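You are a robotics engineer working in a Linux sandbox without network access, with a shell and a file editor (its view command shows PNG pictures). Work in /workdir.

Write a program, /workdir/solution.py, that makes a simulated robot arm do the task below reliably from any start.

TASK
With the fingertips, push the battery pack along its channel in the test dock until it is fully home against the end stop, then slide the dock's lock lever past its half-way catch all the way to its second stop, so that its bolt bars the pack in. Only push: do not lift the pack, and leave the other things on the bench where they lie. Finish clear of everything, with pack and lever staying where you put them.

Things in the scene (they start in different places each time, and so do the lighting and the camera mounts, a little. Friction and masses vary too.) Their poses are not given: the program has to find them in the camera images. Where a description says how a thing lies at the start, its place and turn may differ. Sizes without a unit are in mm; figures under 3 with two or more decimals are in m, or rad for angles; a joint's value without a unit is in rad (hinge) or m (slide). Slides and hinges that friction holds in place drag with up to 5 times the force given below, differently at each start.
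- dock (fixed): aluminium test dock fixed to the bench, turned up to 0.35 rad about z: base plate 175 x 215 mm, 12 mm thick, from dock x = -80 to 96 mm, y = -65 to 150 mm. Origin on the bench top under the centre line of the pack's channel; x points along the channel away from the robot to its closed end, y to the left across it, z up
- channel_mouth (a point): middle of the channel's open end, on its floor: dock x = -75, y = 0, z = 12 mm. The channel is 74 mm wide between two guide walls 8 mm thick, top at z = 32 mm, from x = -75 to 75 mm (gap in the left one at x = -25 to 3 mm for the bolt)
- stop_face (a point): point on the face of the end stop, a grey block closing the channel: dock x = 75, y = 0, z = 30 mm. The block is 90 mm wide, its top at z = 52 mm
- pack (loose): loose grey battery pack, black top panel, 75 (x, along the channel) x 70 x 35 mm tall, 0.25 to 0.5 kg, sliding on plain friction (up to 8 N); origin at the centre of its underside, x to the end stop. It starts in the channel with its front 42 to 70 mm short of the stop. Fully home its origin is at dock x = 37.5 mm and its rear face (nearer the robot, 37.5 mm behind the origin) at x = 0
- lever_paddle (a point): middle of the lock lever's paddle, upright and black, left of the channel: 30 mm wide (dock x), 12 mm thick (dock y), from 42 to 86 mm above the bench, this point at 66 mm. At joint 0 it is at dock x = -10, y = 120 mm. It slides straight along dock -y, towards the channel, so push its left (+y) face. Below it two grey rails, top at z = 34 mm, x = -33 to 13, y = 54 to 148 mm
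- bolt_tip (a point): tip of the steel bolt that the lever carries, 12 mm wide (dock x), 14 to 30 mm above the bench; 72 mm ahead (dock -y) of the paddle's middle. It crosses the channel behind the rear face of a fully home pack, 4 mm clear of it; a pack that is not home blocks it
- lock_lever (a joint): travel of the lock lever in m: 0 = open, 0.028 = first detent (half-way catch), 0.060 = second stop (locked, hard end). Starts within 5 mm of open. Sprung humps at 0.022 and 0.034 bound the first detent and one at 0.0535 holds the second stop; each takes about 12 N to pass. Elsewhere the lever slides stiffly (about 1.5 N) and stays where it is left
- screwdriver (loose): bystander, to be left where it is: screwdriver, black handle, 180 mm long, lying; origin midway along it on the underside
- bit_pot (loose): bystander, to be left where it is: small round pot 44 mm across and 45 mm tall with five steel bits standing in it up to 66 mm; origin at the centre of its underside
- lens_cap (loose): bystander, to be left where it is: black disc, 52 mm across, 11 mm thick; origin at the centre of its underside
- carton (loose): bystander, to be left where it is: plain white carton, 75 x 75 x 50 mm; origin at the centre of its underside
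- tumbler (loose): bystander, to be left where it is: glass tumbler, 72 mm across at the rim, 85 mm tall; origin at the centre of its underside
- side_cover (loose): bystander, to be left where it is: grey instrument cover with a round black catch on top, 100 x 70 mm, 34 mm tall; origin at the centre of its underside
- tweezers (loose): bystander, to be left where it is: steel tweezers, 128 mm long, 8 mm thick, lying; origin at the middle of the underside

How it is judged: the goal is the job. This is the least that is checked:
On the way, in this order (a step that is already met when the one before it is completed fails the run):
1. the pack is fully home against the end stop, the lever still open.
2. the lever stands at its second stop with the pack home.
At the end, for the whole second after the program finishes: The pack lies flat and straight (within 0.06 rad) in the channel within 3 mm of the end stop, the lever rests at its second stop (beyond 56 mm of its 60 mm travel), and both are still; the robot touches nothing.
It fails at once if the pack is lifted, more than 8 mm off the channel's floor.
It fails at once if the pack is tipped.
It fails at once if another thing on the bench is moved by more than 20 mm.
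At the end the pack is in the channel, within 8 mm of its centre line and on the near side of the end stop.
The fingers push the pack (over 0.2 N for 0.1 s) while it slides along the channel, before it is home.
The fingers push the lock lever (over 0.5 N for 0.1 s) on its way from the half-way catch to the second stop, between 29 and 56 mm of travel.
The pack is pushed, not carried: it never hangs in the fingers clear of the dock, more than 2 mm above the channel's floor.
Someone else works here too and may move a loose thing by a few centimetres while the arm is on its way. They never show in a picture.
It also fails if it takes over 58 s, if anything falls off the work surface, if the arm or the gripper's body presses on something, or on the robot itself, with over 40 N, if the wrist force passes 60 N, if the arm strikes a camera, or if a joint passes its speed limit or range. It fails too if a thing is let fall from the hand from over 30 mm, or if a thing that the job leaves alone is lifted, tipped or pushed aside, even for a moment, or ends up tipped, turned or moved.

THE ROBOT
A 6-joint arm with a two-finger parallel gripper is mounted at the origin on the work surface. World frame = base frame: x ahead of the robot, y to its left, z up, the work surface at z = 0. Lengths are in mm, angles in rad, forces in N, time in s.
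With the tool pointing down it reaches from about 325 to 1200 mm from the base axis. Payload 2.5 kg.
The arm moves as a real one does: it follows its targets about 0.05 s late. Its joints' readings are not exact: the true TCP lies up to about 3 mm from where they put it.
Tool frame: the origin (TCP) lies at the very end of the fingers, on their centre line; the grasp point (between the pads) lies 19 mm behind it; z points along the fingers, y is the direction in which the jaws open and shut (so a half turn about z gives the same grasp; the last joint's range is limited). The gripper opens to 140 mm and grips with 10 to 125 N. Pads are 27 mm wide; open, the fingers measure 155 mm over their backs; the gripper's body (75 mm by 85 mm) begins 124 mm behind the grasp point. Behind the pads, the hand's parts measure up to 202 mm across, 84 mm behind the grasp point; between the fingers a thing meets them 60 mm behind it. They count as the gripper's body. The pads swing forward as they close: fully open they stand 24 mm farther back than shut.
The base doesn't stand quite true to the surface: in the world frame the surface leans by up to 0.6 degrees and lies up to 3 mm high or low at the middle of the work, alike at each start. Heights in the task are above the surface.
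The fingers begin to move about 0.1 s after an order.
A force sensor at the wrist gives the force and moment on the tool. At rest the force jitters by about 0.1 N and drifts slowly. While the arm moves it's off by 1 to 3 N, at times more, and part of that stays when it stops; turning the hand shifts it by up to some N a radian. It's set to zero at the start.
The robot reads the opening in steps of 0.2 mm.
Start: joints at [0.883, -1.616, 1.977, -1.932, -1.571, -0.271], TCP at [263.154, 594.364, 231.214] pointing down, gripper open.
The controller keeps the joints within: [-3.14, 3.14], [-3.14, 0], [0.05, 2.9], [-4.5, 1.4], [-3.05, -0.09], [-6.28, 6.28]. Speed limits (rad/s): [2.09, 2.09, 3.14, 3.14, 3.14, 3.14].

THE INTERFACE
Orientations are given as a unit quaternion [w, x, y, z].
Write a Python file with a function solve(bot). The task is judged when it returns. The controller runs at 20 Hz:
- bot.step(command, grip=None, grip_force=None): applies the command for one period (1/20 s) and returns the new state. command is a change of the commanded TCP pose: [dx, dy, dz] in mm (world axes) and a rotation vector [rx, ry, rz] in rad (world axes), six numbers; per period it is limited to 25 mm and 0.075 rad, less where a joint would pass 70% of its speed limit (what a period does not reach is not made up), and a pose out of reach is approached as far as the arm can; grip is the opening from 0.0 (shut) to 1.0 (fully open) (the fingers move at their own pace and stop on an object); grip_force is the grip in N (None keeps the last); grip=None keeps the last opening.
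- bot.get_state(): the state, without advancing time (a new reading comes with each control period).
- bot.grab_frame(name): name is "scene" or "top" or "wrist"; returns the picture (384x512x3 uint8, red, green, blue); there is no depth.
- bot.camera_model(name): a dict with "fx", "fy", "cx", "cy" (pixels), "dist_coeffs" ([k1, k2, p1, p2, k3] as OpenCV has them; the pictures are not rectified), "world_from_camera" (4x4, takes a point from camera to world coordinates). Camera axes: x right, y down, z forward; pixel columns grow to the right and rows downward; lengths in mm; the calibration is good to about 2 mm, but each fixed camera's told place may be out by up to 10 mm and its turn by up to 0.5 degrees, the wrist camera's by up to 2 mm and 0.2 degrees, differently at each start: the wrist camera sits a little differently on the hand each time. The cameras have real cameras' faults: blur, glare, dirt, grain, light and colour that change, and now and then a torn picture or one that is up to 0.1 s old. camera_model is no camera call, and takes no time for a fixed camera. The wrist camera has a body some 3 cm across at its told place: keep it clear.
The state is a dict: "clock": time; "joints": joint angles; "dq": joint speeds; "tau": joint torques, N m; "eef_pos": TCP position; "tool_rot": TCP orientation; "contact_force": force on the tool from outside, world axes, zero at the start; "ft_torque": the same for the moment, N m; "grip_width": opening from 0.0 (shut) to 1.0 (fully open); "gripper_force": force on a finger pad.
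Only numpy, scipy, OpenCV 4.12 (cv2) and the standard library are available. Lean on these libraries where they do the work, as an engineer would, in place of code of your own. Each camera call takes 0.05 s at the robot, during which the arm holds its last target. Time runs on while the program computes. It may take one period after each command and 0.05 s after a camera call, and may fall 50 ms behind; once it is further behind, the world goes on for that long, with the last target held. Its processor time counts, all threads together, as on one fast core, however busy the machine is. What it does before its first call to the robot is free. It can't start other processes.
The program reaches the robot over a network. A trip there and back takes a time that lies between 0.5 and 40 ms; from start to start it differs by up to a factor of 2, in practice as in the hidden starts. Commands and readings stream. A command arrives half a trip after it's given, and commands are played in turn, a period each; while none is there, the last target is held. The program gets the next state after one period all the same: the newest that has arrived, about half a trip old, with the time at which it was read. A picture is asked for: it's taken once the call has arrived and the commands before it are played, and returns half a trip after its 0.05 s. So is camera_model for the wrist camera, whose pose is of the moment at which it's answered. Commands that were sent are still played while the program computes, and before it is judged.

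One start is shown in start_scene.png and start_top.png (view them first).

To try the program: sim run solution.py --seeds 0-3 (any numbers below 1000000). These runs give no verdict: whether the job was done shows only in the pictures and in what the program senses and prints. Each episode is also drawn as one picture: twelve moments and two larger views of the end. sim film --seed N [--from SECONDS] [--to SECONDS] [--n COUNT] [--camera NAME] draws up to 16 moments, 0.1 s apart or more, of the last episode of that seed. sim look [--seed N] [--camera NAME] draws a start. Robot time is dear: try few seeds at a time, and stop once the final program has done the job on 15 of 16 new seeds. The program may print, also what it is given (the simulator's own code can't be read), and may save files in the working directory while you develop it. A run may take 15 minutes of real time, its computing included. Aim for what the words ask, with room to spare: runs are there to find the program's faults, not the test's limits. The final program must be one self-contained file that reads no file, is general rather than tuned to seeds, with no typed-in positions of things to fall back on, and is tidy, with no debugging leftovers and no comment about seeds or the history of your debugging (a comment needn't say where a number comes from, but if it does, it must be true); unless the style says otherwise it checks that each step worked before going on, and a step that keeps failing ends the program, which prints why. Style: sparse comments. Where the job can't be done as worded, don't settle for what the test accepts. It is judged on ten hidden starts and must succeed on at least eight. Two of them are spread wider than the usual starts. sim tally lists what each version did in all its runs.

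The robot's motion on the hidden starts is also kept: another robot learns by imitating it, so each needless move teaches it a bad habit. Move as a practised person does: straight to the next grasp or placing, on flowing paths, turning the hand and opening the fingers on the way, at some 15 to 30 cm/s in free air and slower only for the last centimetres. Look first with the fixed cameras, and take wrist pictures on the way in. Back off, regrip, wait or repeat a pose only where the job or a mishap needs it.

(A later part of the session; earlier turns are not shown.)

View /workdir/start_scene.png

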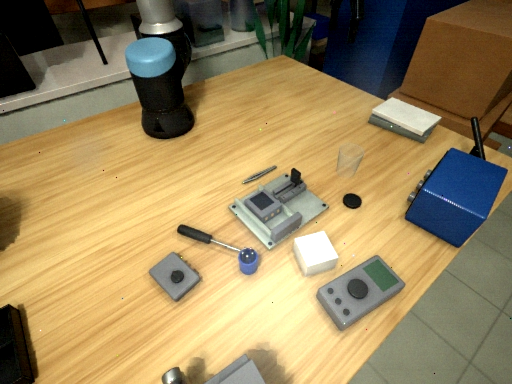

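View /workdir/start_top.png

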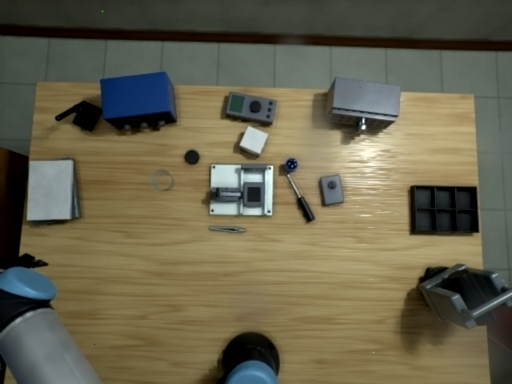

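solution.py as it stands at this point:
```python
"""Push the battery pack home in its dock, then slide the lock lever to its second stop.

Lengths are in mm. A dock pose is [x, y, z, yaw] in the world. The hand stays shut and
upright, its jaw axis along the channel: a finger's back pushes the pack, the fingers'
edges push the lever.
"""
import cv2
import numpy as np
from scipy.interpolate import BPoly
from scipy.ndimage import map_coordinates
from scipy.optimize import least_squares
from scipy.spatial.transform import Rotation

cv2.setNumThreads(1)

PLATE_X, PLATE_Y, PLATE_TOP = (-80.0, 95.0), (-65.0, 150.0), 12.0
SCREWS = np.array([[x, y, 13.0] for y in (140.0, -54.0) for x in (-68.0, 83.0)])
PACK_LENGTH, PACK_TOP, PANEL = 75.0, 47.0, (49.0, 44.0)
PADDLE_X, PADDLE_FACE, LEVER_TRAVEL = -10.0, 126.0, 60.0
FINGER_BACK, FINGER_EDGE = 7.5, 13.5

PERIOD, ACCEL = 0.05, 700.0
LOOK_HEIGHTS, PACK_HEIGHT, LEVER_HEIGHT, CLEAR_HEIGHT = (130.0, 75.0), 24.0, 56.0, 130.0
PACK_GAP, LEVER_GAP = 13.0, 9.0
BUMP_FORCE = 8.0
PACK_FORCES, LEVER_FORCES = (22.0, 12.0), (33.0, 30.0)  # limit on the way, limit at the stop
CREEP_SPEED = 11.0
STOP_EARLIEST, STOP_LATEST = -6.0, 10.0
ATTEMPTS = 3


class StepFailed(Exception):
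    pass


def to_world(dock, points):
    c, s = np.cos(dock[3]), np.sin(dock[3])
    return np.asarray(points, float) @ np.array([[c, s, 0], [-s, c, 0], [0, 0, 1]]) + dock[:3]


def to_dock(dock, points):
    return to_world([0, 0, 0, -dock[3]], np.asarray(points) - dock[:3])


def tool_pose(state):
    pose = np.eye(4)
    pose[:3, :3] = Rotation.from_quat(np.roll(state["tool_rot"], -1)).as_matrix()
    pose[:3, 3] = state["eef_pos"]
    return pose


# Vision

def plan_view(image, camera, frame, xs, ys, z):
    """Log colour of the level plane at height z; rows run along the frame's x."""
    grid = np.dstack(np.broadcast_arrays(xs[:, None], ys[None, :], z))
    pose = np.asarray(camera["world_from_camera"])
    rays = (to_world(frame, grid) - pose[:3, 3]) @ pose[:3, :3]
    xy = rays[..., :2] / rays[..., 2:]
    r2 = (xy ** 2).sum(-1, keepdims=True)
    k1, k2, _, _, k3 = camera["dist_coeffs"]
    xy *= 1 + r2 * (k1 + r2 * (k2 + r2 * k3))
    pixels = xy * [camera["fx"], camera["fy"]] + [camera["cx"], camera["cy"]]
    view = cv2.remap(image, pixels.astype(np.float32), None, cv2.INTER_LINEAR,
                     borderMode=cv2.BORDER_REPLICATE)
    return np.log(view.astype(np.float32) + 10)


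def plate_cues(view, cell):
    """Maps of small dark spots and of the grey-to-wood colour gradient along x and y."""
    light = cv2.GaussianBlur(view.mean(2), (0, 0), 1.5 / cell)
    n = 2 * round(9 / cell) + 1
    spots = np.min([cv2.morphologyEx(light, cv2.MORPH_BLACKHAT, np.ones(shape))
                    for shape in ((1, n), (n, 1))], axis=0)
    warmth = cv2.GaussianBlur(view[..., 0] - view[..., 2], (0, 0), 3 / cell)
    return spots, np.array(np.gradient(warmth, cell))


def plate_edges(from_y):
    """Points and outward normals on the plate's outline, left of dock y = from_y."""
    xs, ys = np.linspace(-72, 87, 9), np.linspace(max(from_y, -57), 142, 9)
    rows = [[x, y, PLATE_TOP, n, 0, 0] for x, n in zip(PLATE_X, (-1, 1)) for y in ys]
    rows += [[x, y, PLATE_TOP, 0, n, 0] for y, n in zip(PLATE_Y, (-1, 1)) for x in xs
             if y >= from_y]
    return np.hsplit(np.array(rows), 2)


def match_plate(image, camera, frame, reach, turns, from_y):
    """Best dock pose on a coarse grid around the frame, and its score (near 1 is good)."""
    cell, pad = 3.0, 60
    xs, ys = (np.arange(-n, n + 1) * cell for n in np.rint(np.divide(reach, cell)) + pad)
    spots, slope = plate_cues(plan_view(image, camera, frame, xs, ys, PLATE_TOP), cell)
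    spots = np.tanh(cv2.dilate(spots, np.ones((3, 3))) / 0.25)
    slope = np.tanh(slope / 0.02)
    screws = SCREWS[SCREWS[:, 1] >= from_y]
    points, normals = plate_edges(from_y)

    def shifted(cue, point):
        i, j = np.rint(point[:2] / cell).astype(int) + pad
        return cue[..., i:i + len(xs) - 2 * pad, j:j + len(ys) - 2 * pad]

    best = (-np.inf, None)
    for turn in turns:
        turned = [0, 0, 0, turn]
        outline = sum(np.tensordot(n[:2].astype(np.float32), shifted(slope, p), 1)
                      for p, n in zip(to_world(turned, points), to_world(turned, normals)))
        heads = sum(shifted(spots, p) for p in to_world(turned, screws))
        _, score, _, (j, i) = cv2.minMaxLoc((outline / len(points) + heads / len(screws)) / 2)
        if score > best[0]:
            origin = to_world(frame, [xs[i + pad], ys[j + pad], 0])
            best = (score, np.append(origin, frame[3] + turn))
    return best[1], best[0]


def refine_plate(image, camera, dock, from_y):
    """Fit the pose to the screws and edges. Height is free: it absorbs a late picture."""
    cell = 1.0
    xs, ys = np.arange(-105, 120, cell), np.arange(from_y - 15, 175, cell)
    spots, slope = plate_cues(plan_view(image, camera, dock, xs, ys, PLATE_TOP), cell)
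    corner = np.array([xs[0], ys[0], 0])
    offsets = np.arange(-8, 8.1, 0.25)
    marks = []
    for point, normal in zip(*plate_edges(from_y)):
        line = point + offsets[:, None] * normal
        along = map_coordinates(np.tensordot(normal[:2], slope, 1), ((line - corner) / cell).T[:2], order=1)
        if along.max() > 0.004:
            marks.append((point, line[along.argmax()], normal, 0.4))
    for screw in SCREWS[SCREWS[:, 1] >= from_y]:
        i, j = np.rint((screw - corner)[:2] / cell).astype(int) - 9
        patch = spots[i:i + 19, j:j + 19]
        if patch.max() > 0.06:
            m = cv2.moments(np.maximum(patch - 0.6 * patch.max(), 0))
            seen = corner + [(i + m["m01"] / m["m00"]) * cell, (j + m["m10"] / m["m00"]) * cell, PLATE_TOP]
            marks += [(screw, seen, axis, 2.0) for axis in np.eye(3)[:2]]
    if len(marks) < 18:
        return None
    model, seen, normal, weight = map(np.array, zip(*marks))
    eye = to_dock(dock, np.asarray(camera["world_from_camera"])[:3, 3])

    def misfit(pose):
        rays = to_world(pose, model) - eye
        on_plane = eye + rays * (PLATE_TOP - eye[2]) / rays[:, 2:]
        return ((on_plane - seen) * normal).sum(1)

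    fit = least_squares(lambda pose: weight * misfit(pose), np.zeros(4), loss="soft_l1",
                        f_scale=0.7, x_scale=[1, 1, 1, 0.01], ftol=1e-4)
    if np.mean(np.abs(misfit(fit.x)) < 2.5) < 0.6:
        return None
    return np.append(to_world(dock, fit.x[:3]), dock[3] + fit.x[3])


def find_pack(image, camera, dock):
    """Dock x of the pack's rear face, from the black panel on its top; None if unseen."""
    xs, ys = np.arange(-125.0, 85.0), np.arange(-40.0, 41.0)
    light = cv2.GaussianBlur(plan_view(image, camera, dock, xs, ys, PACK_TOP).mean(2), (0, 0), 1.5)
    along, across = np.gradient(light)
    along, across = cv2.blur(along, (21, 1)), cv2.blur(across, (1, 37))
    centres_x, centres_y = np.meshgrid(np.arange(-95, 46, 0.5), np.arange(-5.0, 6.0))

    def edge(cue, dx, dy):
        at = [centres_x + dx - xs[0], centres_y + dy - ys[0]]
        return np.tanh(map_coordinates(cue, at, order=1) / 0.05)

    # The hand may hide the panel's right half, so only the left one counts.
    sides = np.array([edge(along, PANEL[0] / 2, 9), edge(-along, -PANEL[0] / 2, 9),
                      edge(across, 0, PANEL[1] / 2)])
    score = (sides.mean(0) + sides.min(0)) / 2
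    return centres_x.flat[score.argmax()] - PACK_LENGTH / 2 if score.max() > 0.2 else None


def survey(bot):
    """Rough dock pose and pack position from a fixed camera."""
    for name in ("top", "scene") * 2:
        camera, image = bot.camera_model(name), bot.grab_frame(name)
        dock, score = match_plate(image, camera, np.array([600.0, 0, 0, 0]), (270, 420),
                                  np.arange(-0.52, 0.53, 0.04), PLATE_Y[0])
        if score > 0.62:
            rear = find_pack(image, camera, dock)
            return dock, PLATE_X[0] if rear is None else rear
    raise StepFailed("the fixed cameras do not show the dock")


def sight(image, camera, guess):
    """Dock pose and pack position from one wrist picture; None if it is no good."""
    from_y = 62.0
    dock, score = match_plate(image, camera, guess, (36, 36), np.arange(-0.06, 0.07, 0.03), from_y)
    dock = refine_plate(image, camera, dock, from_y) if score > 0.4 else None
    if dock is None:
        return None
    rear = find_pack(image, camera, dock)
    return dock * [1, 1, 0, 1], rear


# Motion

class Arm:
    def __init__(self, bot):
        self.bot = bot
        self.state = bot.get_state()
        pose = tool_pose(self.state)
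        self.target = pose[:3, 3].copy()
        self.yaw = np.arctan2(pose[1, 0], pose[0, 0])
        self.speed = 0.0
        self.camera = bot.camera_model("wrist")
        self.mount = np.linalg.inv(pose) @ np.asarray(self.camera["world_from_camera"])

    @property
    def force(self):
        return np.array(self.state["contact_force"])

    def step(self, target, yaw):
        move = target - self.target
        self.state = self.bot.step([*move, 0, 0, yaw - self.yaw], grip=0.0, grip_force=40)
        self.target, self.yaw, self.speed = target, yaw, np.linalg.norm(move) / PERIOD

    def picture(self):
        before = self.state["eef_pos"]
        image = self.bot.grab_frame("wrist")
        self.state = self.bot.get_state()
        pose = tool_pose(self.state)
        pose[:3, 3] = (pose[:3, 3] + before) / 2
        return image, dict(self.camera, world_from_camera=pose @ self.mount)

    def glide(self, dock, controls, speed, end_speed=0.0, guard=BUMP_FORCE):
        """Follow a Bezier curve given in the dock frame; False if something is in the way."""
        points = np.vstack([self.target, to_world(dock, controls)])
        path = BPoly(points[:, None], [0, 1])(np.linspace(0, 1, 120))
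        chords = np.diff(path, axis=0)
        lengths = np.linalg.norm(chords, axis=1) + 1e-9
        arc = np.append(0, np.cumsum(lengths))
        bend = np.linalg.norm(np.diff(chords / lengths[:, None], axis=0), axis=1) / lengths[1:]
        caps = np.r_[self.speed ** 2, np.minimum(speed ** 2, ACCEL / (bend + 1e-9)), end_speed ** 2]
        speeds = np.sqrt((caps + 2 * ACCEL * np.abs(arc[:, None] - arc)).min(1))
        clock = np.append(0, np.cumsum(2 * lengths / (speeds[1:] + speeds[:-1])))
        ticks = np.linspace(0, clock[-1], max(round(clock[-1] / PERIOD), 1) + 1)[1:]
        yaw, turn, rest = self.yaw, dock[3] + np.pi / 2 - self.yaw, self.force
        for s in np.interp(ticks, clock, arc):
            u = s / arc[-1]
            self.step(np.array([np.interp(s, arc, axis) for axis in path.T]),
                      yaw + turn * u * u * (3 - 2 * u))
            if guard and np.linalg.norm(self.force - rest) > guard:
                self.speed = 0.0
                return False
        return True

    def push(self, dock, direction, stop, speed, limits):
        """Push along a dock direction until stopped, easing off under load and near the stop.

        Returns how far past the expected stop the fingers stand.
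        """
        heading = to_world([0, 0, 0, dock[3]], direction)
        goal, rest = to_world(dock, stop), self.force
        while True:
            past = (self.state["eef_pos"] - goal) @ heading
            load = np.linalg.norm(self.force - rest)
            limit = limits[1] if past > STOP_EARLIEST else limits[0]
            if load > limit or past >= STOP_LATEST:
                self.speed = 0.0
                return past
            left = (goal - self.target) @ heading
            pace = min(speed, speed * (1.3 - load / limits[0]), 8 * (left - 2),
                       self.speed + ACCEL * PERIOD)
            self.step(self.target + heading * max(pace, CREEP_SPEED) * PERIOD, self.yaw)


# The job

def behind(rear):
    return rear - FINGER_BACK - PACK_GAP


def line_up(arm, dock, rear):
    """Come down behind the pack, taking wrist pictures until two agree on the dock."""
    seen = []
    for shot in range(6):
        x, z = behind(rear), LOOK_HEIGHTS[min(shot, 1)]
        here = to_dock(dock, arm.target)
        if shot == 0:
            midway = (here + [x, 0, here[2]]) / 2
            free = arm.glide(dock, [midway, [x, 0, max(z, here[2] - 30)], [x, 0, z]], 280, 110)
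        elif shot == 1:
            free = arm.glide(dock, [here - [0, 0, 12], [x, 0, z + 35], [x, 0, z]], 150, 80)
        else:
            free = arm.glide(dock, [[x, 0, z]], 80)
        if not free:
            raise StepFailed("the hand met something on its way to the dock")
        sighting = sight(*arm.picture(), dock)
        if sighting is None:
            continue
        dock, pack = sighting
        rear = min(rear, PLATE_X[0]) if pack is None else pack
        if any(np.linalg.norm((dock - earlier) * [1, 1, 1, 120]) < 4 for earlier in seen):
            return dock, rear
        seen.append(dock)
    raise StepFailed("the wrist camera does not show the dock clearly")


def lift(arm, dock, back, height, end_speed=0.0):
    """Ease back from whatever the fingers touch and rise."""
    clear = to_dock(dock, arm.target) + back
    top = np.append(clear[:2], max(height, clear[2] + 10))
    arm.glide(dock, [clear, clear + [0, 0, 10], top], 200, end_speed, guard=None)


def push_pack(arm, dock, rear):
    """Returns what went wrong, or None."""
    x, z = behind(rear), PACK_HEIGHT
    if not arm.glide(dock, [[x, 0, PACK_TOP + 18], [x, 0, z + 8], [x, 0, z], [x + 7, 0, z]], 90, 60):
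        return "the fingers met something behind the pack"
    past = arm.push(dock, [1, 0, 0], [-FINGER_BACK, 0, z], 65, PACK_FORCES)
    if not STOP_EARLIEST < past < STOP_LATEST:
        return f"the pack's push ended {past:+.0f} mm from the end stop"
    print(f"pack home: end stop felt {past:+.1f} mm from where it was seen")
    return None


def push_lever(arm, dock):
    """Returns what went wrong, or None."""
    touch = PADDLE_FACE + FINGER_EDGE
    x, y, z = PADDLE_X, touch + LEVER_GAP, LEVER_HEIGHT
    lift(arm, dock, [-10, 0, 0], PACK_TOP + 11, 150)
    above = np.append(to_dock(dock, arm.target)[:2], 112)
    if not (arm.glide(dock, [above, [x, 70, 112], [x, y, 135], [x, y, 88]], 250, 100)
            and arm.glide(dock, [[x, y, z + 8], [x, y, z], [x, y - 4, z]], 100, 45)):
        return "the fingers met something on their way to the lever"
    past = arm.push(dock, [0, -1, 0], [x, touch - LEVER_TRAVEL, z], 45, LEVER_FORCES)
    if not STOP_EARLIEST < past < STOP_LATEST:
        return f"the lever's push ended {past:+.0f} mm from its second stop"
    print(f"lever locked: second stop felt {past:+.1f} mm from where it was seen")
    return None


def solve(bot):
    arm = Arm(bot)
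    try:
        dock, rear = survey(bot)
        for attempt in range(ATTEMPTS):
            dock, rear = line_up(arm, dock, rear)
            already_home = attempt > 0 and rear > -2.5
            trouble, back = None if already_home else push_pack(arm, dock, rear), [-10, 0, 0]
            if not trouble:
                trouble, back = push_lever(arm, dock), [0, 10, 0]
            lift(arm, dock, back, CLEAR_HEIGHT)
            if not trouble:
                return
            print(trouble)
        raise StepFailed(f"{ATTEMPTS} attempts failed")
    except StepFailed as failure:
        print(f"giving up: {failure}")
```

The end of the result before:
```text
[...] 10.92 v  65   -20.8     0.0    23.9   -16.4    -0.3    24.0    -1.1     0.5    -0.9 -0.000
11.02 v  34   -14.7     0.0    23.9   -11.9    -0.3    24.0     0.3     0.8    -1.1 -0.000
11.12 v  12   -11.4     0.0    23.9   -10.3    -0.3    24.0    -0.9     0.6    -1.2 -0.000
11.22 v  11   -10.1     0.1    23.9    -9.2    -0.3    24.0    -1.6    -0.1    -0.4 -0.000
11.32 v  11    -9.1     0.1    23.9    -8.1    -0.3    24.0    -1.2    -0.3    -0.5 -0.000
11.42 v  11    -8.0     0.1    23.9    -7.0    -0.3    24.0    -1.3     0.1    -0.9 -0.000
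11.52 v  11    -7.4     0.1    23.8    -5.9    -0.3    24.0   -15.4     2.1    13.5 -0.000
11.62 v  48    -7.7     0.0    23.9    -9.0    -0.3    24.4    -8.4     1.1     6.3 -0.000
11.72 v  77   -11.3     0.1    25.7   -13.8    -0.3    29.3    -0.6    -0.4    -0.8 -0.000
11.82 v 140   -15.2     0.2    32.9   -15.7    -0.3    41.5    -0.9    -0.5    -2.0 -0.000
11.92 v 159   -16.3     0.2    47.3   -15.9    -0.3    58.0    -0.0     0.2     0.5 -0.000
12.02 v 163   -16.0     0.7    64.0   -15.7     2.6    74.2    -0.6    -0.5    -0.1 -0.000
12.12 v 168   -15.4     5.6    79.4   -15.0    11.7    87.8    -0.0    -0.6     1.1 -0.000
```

```bash
cd /workdir; python3 - <<'E'
s=open('solution.py').read()
s=s.replace('''past >= STOP_LATEST:
                self.speed = 0.0
''','''past >= STOP_LATEST:
                self.step(self.target - 2 * heading, self.yaw)
''')
s=s.replace("Returns how far past the expected stop the fingers stand.","Takes the load off again and returns how far past the expected stop the fingers got.")
s=s.replace("[x, 0, max(z, here[2] - 30)]","[x, 0, z + 70]")
s=s.replace("[x, y - 4, z]], 100, 45)","[x, y - 4, z]], 100, 35)").replace("z], 45, LEVER","z], 33, LEVER").replace("z], 65, PACK","z], 60, PACK")
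s=s.replace("lift(arm, dock, [-10, 0, 0], PACK_TOP","lift(arm, dock, [-8, 0, 0], PACK_TOP").replace("rear), [-10, 0, 0]","rear), [-8, 0, 0]").replace("[0, 10, 0]","[0, 8, 0]")
open('solution.py','w').write(s)
f=open('fault.py').read(); open('fault.py','w').write(s+open('wrap.txt').read()+f[f.index('_pp=push_pack'):])
E
sim run fault.py --seeds 8; sed -n '165,$p' solution.py
```

```text
seed 8: ran (17.34 s)
  peaks (forces smoothed over 0.04 s; joint_speed as a share of its limit): {'wrist_N': 37.45, 'joint_speed': 0.33}
  printed:
    survey (array([561. , 123. ,   0. ,   0.2]), np.float64(-54.0))
    sight (array([559.261, 126.067,   0.   ,   0.198]), np.float64(-53.0))
    sight (array([559.282, 126.121,   0.   ,   0.198]), np.float64(-53.0))
    the lever's push ended -44 mm from its second stop
    sight (array([558.826, 126.475,  -0.   ,   0.196]), np.float64(-29.0))
    sight (array([559.526, 126.663,  -0.   ,   0.196]), np.float64(-29.0))
    pack home: end stop felt -0.2 mm from where it was seen
    lever locked: second stop felt +1.6 mm from where it was seen
    /workdir/data/r1799223390594.pkl
seed 8 drawn, picture: /workdir/pics/film_19_8.png
1 run
    sides = np.array([edge(along, PANEL[0] / 2, 9), edge(-along, -PANEL[0] / 2, 9),
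                      edge(across, 0, PANEL[1] / 2)])
    score = (sides.mean(0) + sides.min(0)) / 2
    return centres_x.flat[score.argmax()] - PACK_LENGTH / 2 if score.max() > 0.2 else None


def survey(bot):
    """Rough dock pose and pack position from a fixed camera."""
    for name in ("top", "scene") * 2:
        camera, image = bot.camera_model(name), bot.grab_frame(name)
        dock, score = match_plate(image, camera, np.array([600.0, 0, 0, 0]), (270, 420),
                                  np.arange(-0.52, 0.53, 0.04), PLATE_Y[0])
        if score > 0.62:
            rear = find_pack(image, camera, dock)
            return dock, PLATE_X[0] if rear is None else rear
    raise StepFailed("the fixed cameras do not show the dock")


def sight(image, camera, guess):
    """Dock pose and pack position from one wrist picture; None if it is no good."""
    from_y = 62.0
    dock, score = match_plate(image, camera, guess, (36, 36), np.arange(-0.06, 0.07, 0.03), from_y)
    dock = refine_plate(image, camera, dock, from_y) if score > 0.4 else None
    if dock is None:
        return None
    rear = find_pack(image, camera, dock)
    return dock * [1, 1, 0, 1], rear


# Motion

class Arm:
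    def __init__(self, bot):
        self.bot = bot
        self.state = bot.get_state()
        pose = tool_pose(self.state)
        self.target = pose[:3, 3].copy()
        self.yaw = np.arctan2(pose[1, 0], pose[0, 0])
        self.speed = 0.0
        self.camera = bot.camera_model("wrist")
        self.mount = np.linalg.inv(pose) @ np.asarray(self.camera["world_from_camera"])

    @property
    def force(self):
        return np.array(self.state["contact_force"])

    def step(self, target, yaw):
        move = target - self.target
        self.state = self.bot.step([*move, 0, 0, yaw - self.yaw], grip=0.0, grip_force=40)
        self.target, self.yaw, self.speed = target, yaw, np.linalg.norm(move) / PERIOD

    def picture(self):
        before = self.state["eef_pos"]
        image = self.bot.grab_frame("wrist")
        self.state = self.bot.get_state()
        pose = tool_pose(self.state)
        pose[:3, 3] = (pose[:3, 3] + before) / 2
        return image, dict(self.camera, world_from_camera=pose @ self.mount)

    def glide(self, dock, controls, speed, end_speed=0.0, guard=BUMP_FORCE):
        """Follow a Bezier curve given in the dock frame; False if something is in the way."""
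        points = np.vstack([self.target, to_world(dock, controls)])
        path = BPoly(points[:, None], [0, 1])(np.linspace(0, 1, 120))
        chords = np.diff(path, axis=0)
        lengths = np.linalg.norm(chords, axis=1) + 1e-9
        arc = np.append(0, np.cumsum(lengths))
        bend = np.linalg.norm(np.diff(chords / lengths[:, None], axis=0), axis=1) / lengths[1:]
        caps = np.r_[self.speed ** 2, np.minimum(speed ** 2, ACCEL / (bend + 1e-9)), end_speed ** 2]
        speeds = np.sqrt((caps + 2 * ACCEL * np.abs(arc[:, None] - arc)).min(1))
        clock = np.append(0, np.cumsum(2 * lengths / (speeds[1:] + speeds[:-1])))
        ticks = np.linspace(0, clock[-1], max(round(clock[-1] / PERIOD), 1) + 1)[1:]
        yaw, turn, rest = self.yaw, dock[3] + np.pi / 2 - self.yaw, self.force
        for s in np.interp(ticks, clock, arc):
            u = s / arc[-1]
            self.step(np.array([np.interp(s, arc, axis) for axis in path.T]),
                      yaw + turn * u * u * (3 - 2 * u))
            if guard and np.linalg.norm(self.force - rest) > guard:
                self.speed = 0.0
                return False
        return True

    def push(self, dock, direction, stop, speed, limits):
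        """Push along a dock direction until stopped, easing off under load and near the stop.

        Takes the load off again and returns how far past the expected stop the fingers got.
        """
        heading = to_world([0, 0, 0, dock[3]], direction)
        goal, rest = to_world(dock, stop), self.force
        while True:
            past = (self.state["eef_pos"] - goal) @ heading
            load = np.linalg.norm(self.force - rest)
            limit = limits[1] if past > STOP_EARLIEST else limits[0]
            if load > limit or past >= STOP_LATEST:
                self.step(self.target - 2 * heading, self.yaw)
                return past
            left = (goal - self.target) @ heading
            pace = min(speed, speed * (1.3 - load / limits[0]), 8 * (left - 2),
                       self.speed + ACCEL * PERIOD)
            self.step(self.target + heading * max(pace, CREEP_SPEED) * PERIOD, self.yaw)


# The job

def behind(rear):
    return rear - FINGER_BACK - PACK_GAP


def line_up(arm, dock, rear):
    """Come down behind the pack, taking wrist pictures until two agree on the dock."""
    seen = []
    for shot in range(6):
        x, z = behind(rear), LOOK_HEIGHTS[min(shot, 1)]
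        here = to_dock(dock, arm.target)
        if shot == 0:
            midway = (here + [x, 0, here[2]]) / 2
            free = arm.glide(dock, [midway, [x, 0, z + 70], [x, 0, z]], 280, 110)
        elif shot == 1:
            free = arm.glide(dock, [here - [0, 0, 12], [x, 0, z + 35], [x, 0, z]], 150, 80)
        else:
            free = arm.glide(dock, [[x, 0, z]], 80)
        if not free:
            raise StepFailed("the hand met something on its way to the dock")
        sighting = sight(*arm.picture(), dock)
        if sighting is None:
            continue
        dock, pack = sighting
        rear = min(rear, PLATE_X[0]) if pack is None else pack
        if any(np.linalg.norm((dock - earlier) * [1, 1, 1, 120]) < 4 for earlier in seen):
            return dock, rear
        seen.append(dock)
    raise StepFailed("the wrist camera does not show the dock clearly")


def lift(arm, dock, back, height, end_speed=0.0):
    """Ease back from whatever the fingers touch and rise."""
    clear = to_dock(dock, arm.target) + back
    top = np.append(clear[:2], max(height, clear[2] + 10))
    arm.glide(dock, [clear, clear + [0, 0, 10], top], 200, end_speed, guard=None)


def push_pack(arm, dock, rear):
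    """Returns what went wrong, or None."""
    x, z = behind(rear), PACK_HEIGHT
    if not arm.glide(dock, [[x, 0, PACK_TOP + 18], [x, 0, z + 8], [x, 0, z], [x + 7, 0, z]], 90, 60):
        return "the fingers met something behind the pack"
    past = arm.push(dock, [1, 0, 0], [-FINGER_BACK, 0, z], 60, PACK_FORCES)
    if not STOP_EARLIEST < past < STOP_LATEST:
        return f"the pack's push ended {past:+.0f} mm from the end stop"
    print(f"pack home: end stop felt {past:+.1f} mm from where it was seen")
    return None


def push_lever(arm, dock):
    """Returns what went wrong, or None."""
    touch = PADDLE_FACE + FINGER_EDGE
    x, y, z = PADDLE_X, touch + LEVER_GAP, LEVER_HEIGHT
    lift(arm, dock, [-8, 0, 0], PACK_TOP + 11, 150)
    above = np.append(to_dock(dock, arm.target)[:2], 112)
    if not (arm.glide(dock, [above, [x, 70, 112], [x, y, 135], [x, y, 88]], 250, 100)
            and arm.glide(dock, [[x, y, z + 8], [x, y, z], [x, y - 4, z]], 100, 35)):
        return "the fingers met something on their way to the lever"
    past = arm.push(dock, [0, -1, 0], [x, touch - LEVER_TRAVEL, z], 33, LEVER_FORCES)
    if not STOP_EARLIEST < past < STOP_LATEST:
        return f"the lever's push ended {past:+.0f} mm from its second stop"
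    print(f"lever locked: second stop felt {past:+.1f} mm from where it was seen")
    return None


def solve(bot):
    arm = Arm(bot)
    try:
        dock, rear = survey(bot)
        for attempt in range(ATTEMPTS):
            dock, rear = line_up(arm, dock, rear)
            already_home = attempt > 0 and rear > -2.5
            trouble, back = None if already_home else push_pack(arm, dock, rear), [-8, 0, 0]
            if not trouble:
                trouble, back = push_lever(arm, dock), [0, 8, 0]
            lift(arm, dock, back, CLEAR_HEIGHT)
            if not trouble:
                return
            print(trouble)
        raise StepFailed(f"{ATTEMPTS} attempts failed")
    except StepFailed as failure:
        print(f"giving up: {failure}")
```

```bash
cd /workdir; python3 - <<'E'
s=open('solution.py').read()
s=s.replace("BUMP_FORCE = 8.0","BUMP_FORCE = 11.0")
s=s.replace('''            already_home = attempt > 0 and rear > -2.5
            trouble, back = None if already_home else push_pack(arm, dock, rear), [-8, 0, 0]
''','''            trouble = None
            if attempt == 0 or rear < -HOME_SLACK:
                trouble, back = push_pack(arm, dock, rear), [-8, 0, 0]
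''').replace("PACK_GAP, LEVER_GAP = 13.0, 9.0","PACK_GAP, LEVER_GAP, HOME_SLACK = 13.0, 9.0, 2.5")
s=s.replace('''    rear = find_pack(image, camera, dock)
    return dock * [1, 1, 0, 1], rear''','''    return dock * [1, 1, 0, 1], find_pack(image, camera, dock)''')
open('solution.py','w').write(s)
E
sim run solution.py --seeds 2001-2008
```

```text
seed 2001: ran (12.52 s)
  peaks (forces smoothed over 0.04 s; joint_speed as a share of its limit): {'wrist_N': 38.75, 'joint_speed': 0.34}
  printed:
    pack home: end stop felt +2.7 mm from where it was seen
    lever locked: second stop felt -1.4 mm from where it was seen
seed 2002: ran (12.42 s)
  peaks (forces smoothed over 0.04 s; joint_speed as a share of its limit): {'wrist_N': 33.63, 'joint_speed': 0.33}
  printed:
    pack home: end stop felt +1.3 mm from where it was seen
    lever locked: second stop felt +1.2 mm from where it was seen
seed 2003: ran (11.72 s)
  peaks (forces smoothed over 0.04 s; joint_speed as a share of its limit): {'wrist_N': 35.21, 'joint_speed': 0.37}
  printed:
    pack home: end stop felt +1.3 mm from where it was seen
    lever locked: second stop felt +0.1 mm from where it was seen
seed 2004: ran (12.17 s)
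  peaks (forces smoothed over 0.04 s; joint_speed as a share of its limit): {'wrist_N': 34.73, 'joint_speed': 0.31}
  printed:
    pack home: end stop felt +2.2 mm from where it was seen
    lever locked: second stop felt +1.6 mm from where it was seen
seed 2005: ran (12.37 s)
  peaks (forces smoothed over 0.04 s; joint_speed as a share of its limit): {'wrist_N': 30.47, 'joint_speed': 0.34}
  printed:
    pack home: end stop felt -1.1 mm from where it was seen
    lever locked: second stop felt +1.7 mm from where it was seen
seed 2006: ran (12.17 s)
  peaks (forces smoothed over 0.04 s; joint_speed as a share of its limit): {'wrist_N': 34.37, 'joint_speed': 0.33}
  printed:
    pack home: end stop felt +2.1 mm from where it was seen
    lever locked: second stop felt +0.4 mm from where it was seen
seed 2007: ran (12.13 s)
  peaks (forces smoothed over 0.04 s; joint_speed as a share of its limit): {'wrist_N': 33.28, 'joint_speed': 0.33}
  printed:
    pack home: end stop felt -2.2 mm from where it was seen
    lever locked: second stop felt +1.0 mm from where it was seen
seed 2008: ran (12.22 s)
  peaks (forces smoothed over 0.04 s; joint_speed as a share of its limit): {'wrist_N': 33.51, 'joint_speed': 0.33}
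  printed:
    pack home: end stop felt +0.4 mm from where it was seen
    lever locked: second stop felt -0.0 mm from where it was seen
seed 2001 drawn, picture: /workdir/pics/film_27_2001.png
seed 2002 drawn, picture: /workdir/pics/film_27_2002.png
seed 2003 drawn, picture: /workdir/pics/film_27_2003.png
seed 2004 drawn, picture: /workdir/pics/film_27_2004.png
seed 2005 drawn, picture: /workdir/pics/film_27_2005.png
seed 2006 drawn, picture: /workdir/pics/film_27_2006.png
seed 2007 drawn, picture: /workdir/pics/film_27_2007.png
seed 2008 drawn, picture: /workdir/pics/film_27_2008.png
8 run
```

```bash
cd /workdir; sim run solution.py --seeds 2009-2016; sim tally; python3 - <<'E'
import cv2,glob,numpy as np
o=[]
for s in range(2001,2017):
    im=cv2.imread(glob.glob(f'pics/film_*_{s}.png')[0])
    t=np.hstack([im[50:190,70:250],im[500:640,970:1150]]); t=cv2.resize(t,None,fx=1.4,fy=1.4,interpolation=cv2.INTER_CUBIC)
    e=im[760:1040,650:1154]; t=np.vstack([t,e]); cv2.putText(t,str(s),(4,16),0,.6,(0,255,255),2); o.append(t)
cv2.imwrite('a.png',np.vstack([np.hstack(o[i:i+4]) for i in range(0,16,4)]))
E
```

View /workdir/a.png

```text
seed 2009: ran (11.92 s)
  peaks (forces smoothed over 0.04 s; joint_speed as a share of its limit): {'wrist_N': 35.78, 'joint_speed': 0.32}
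  printed:
    pack home: end stop felt +0.9 mm from where it was seen
    lever locked: second stop felt -0.7 mm from where it was seen
seed 2010: ran (12.12 s)
  peaks (forces smoothed over 0.04 s; joint_speed as a share of its limit): {'wrist_N': 32.73, 'joint_speed': 0.32}
  printed:
    pack home: end stop felt +0.7 mm from where it was seen
    lever locked: second stop felt +0.6 mm from where it was seen
seed 2011: ran (12.27 s)
  peaks (forces smoothed over 0.04 s; joint_speed as a share of its limit): {'wrist_N': 30.79, 'joint_speed': 0.3}
  printed:
    pack home: end stop felt -1.0 mm from where it was seen
    lever locked: second stop felt +3.1 mm from where it was seen
seed 2012: ran (12.24 s)
  peaks (forces smoothed over 0.04 s; joint_speed as a share of its limit): {'wrist_N': 31.63, 'joint_speed': 0.39}
  printed:
    pack home: end stop felt +0.7 mm from where it was seen
    lever locked: second stop felt -0.0 mm from where it was seen
seed 2013: ran (11.92 s)
  peaks (forces smoothed over 0.04 s; joint_speed as a share of its limit): {'wrist_N': 35.47, 'joint_speed': 0.32}
  printed:
    pack home: end stop felt +0.3 mm from where it was seen
    lever locked: second stop felt +3.1 mm from where it was seen
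seed 2014: ran (12.38 s)
  peaks (forces smoothed over 0.04 s; joint_speed as a share of its limit): {'wrist_N': 34.38, 'joint_speed': 0.38}
  printed:
    pack home: end stop felt +1.0 mm from where it was seen
    lever locked: second stop felt +0.2 mm from where it was seen
seed 2015: ran (12.47 s)
  peaks (forces smoothed over 0.04 s; joint_speed as a share of its limit): {'wrist_N': 34.41, 'joint_speed': 0.35}
  printed:
    pack home: end stop felt +1.3 mm from where it was seen
    lever locked: second stop felt -0.1 mm from where it was seen
seed 2016: ran (12.44 s)
  peaks (forces smoothed over 0.04 s; joint_speed as a share of its limit): {'wrist_N': 34.65, 'joint_speed': 0.34}
  printed:
    pack home: end stop felt +0.2 mm from where it was seen
    lever locked: second stop felt -0.5 mm from where it was seen
seed 2009 drawn, picture: /workdir/pics/film_35_2009.png
seed 2010 drawn, picture: /workdir/pics/film_35_2010.png
seed 2011 drawn, picture: /workdir/pics/film_35_2011.png
seed 2012 drawn, picture: /workdir/pics/film_35_2012.png
seed 2013 drawn, picture: /workdir/pics/film_35_2013.png
seed 2014 drawn, picture: /workdir/pics/film_35_2014.png
seed 2015 drawn, picture: /workdir/pics/film_35_2015.png
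seed 2016 drawn, picture: /workdir/pics/film_35_2016.png
8 run
version 1, probe.py: 6 runs, on seeds 0-5; peak wrist force 0 N, highest fall 0 mm, largest shift of a thing to be left alone 0 mm
version 2, probe2.py: 3 runs, on seeds 1-3; peak wrist force 2 N, highest fall 0 mm, largest shift of a thing to be left alone 0 mm
version 3, dev.py: 2 runs, on seeds 0-1; peak wrist force 39 N, highest fall 0 mm, largest shift of a thing to be left alone 0 mm
version 4, dev.py: 6 runs, on seeds 112,116,123,129-130,137; peak wrist force 32 N, highest fall 0 mm, largest shift of a thing to be left alone 0 mm
version 5, fault.py: 1 runs, on seeds 7; peak wrist force 57 N, highest fall 0 mm, largest shift of a thing to be left alone 0 mm
version 6, fault.py: 1 runs, on seeds 8; peak wrist force 38 N, highest fall 0 mm, largest shift of a thing to be left alone 0 mm
version 7, solution.py as it stands: 16 runs, on seeds 2001-2016; peak wrist force 39 N, highest fall 0 mm, largest shift of a thing to be left alone 0 mm
```

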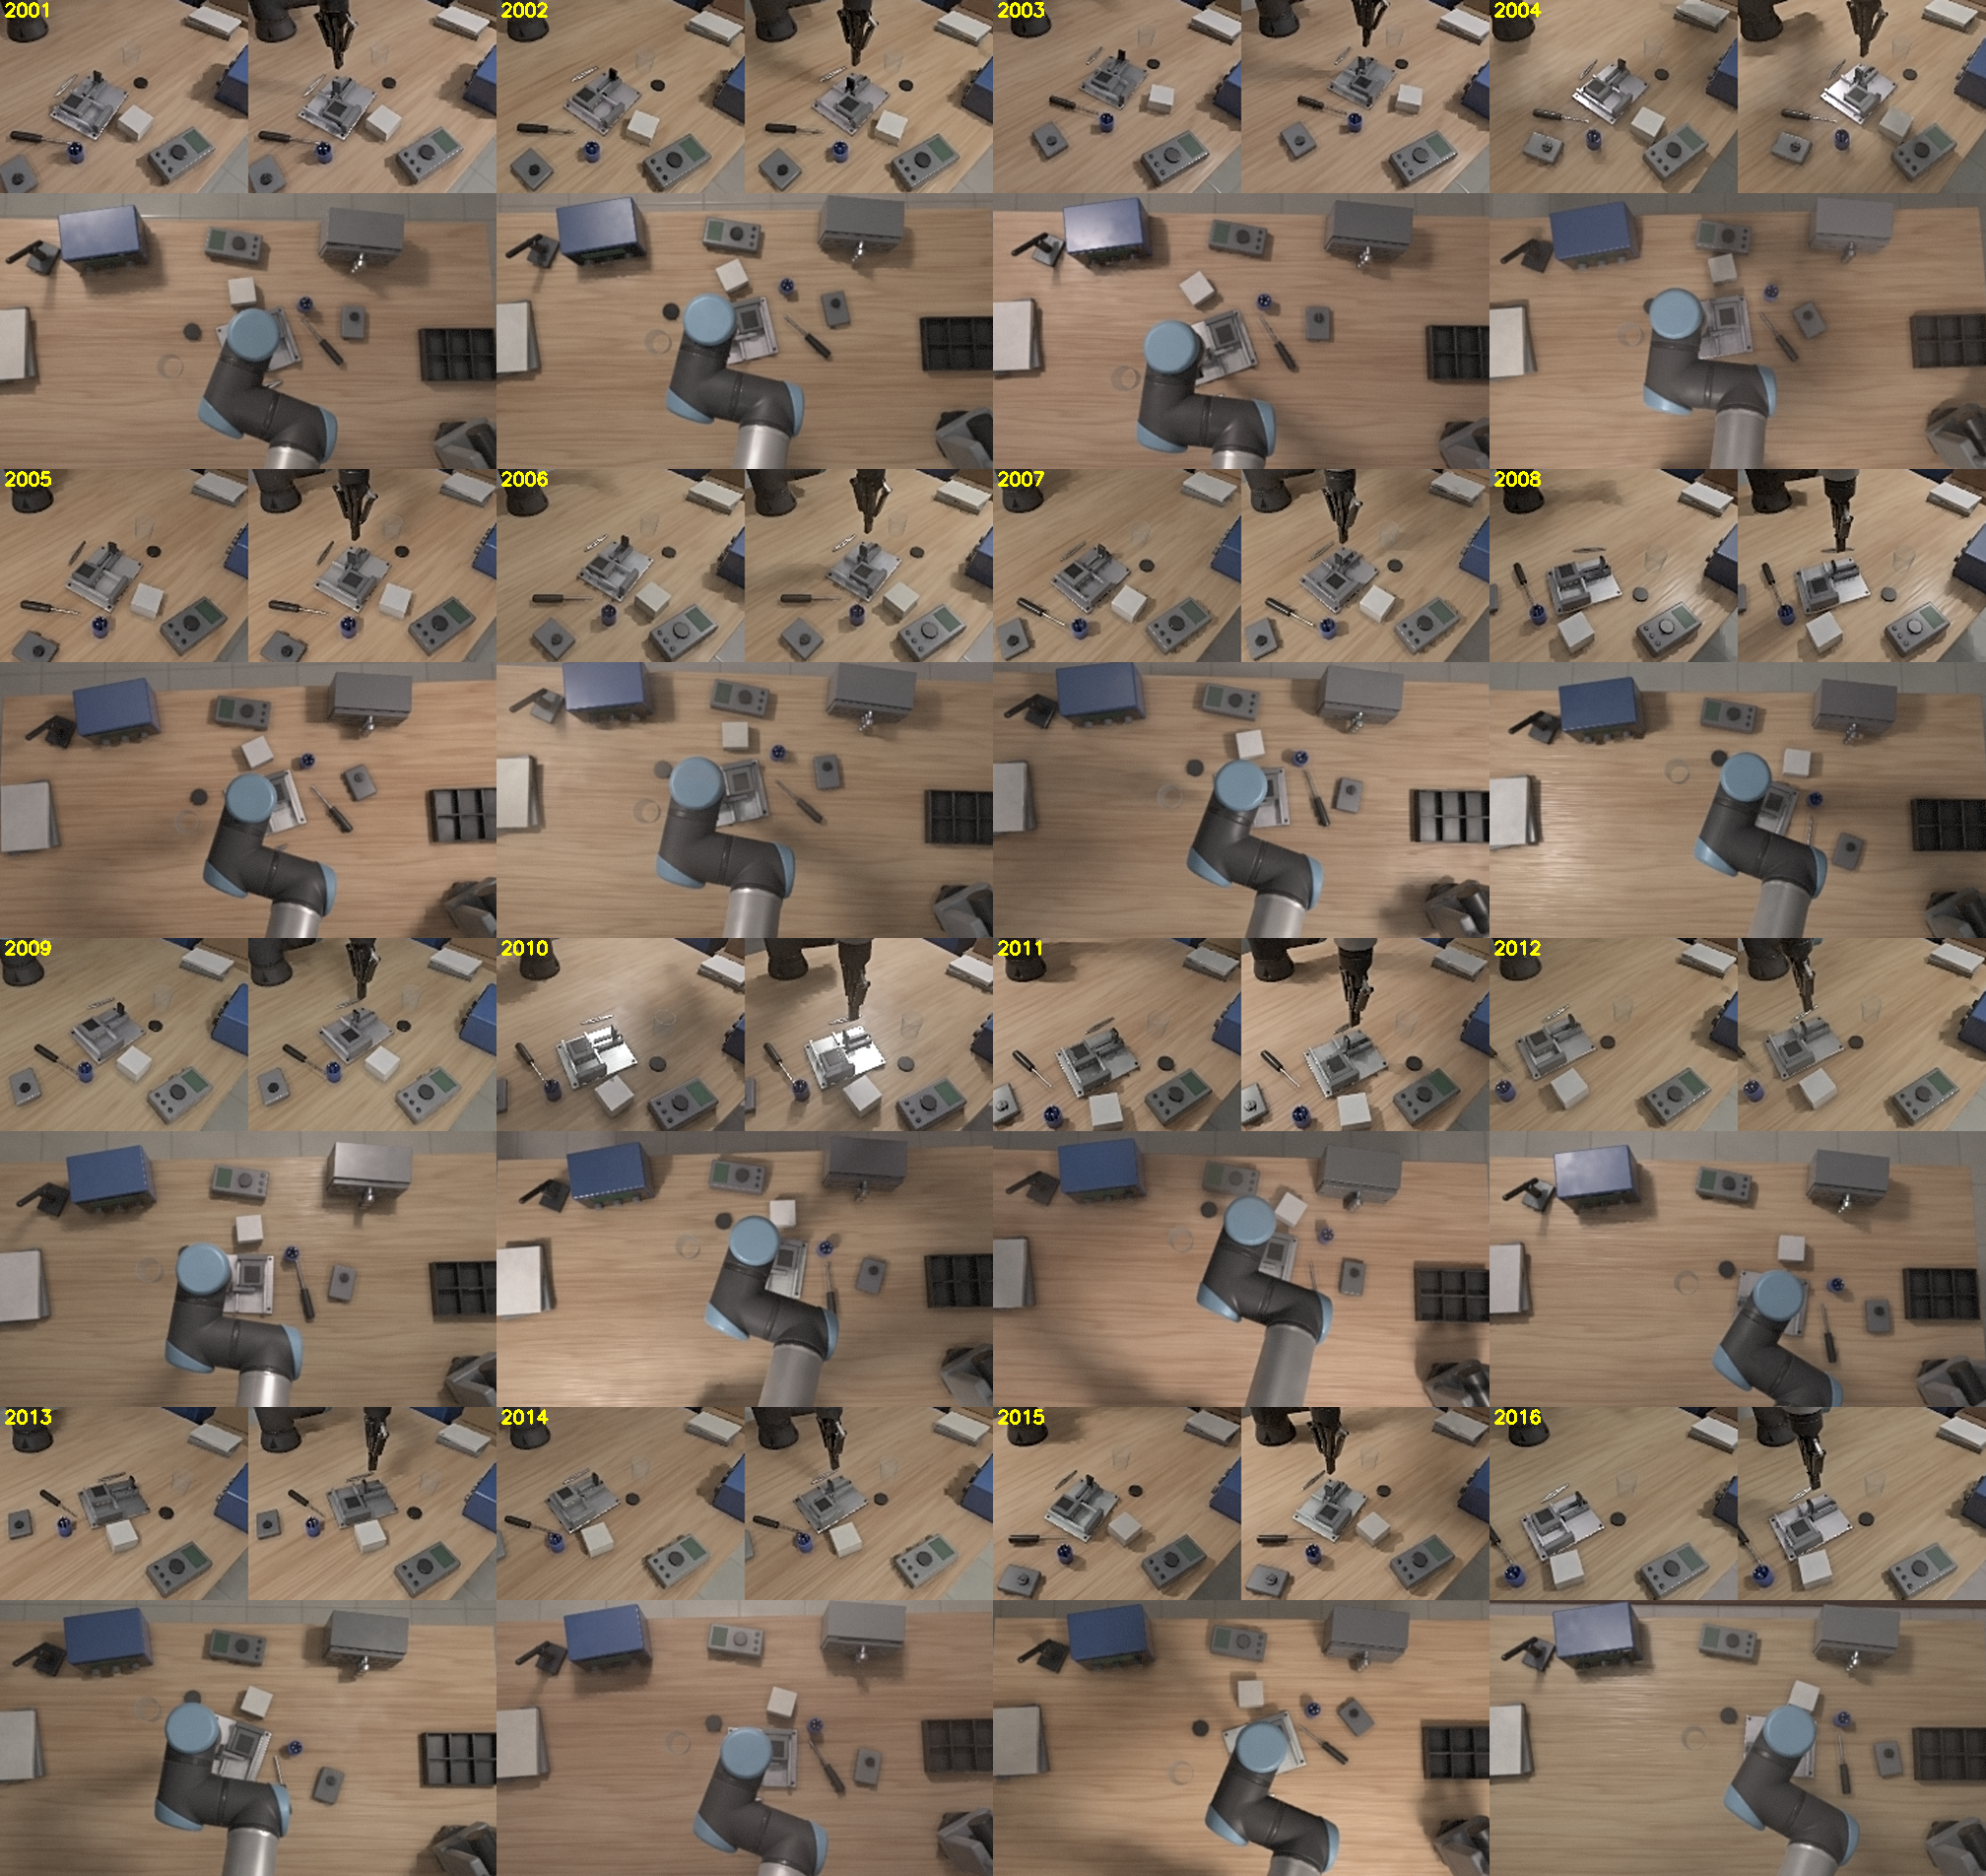

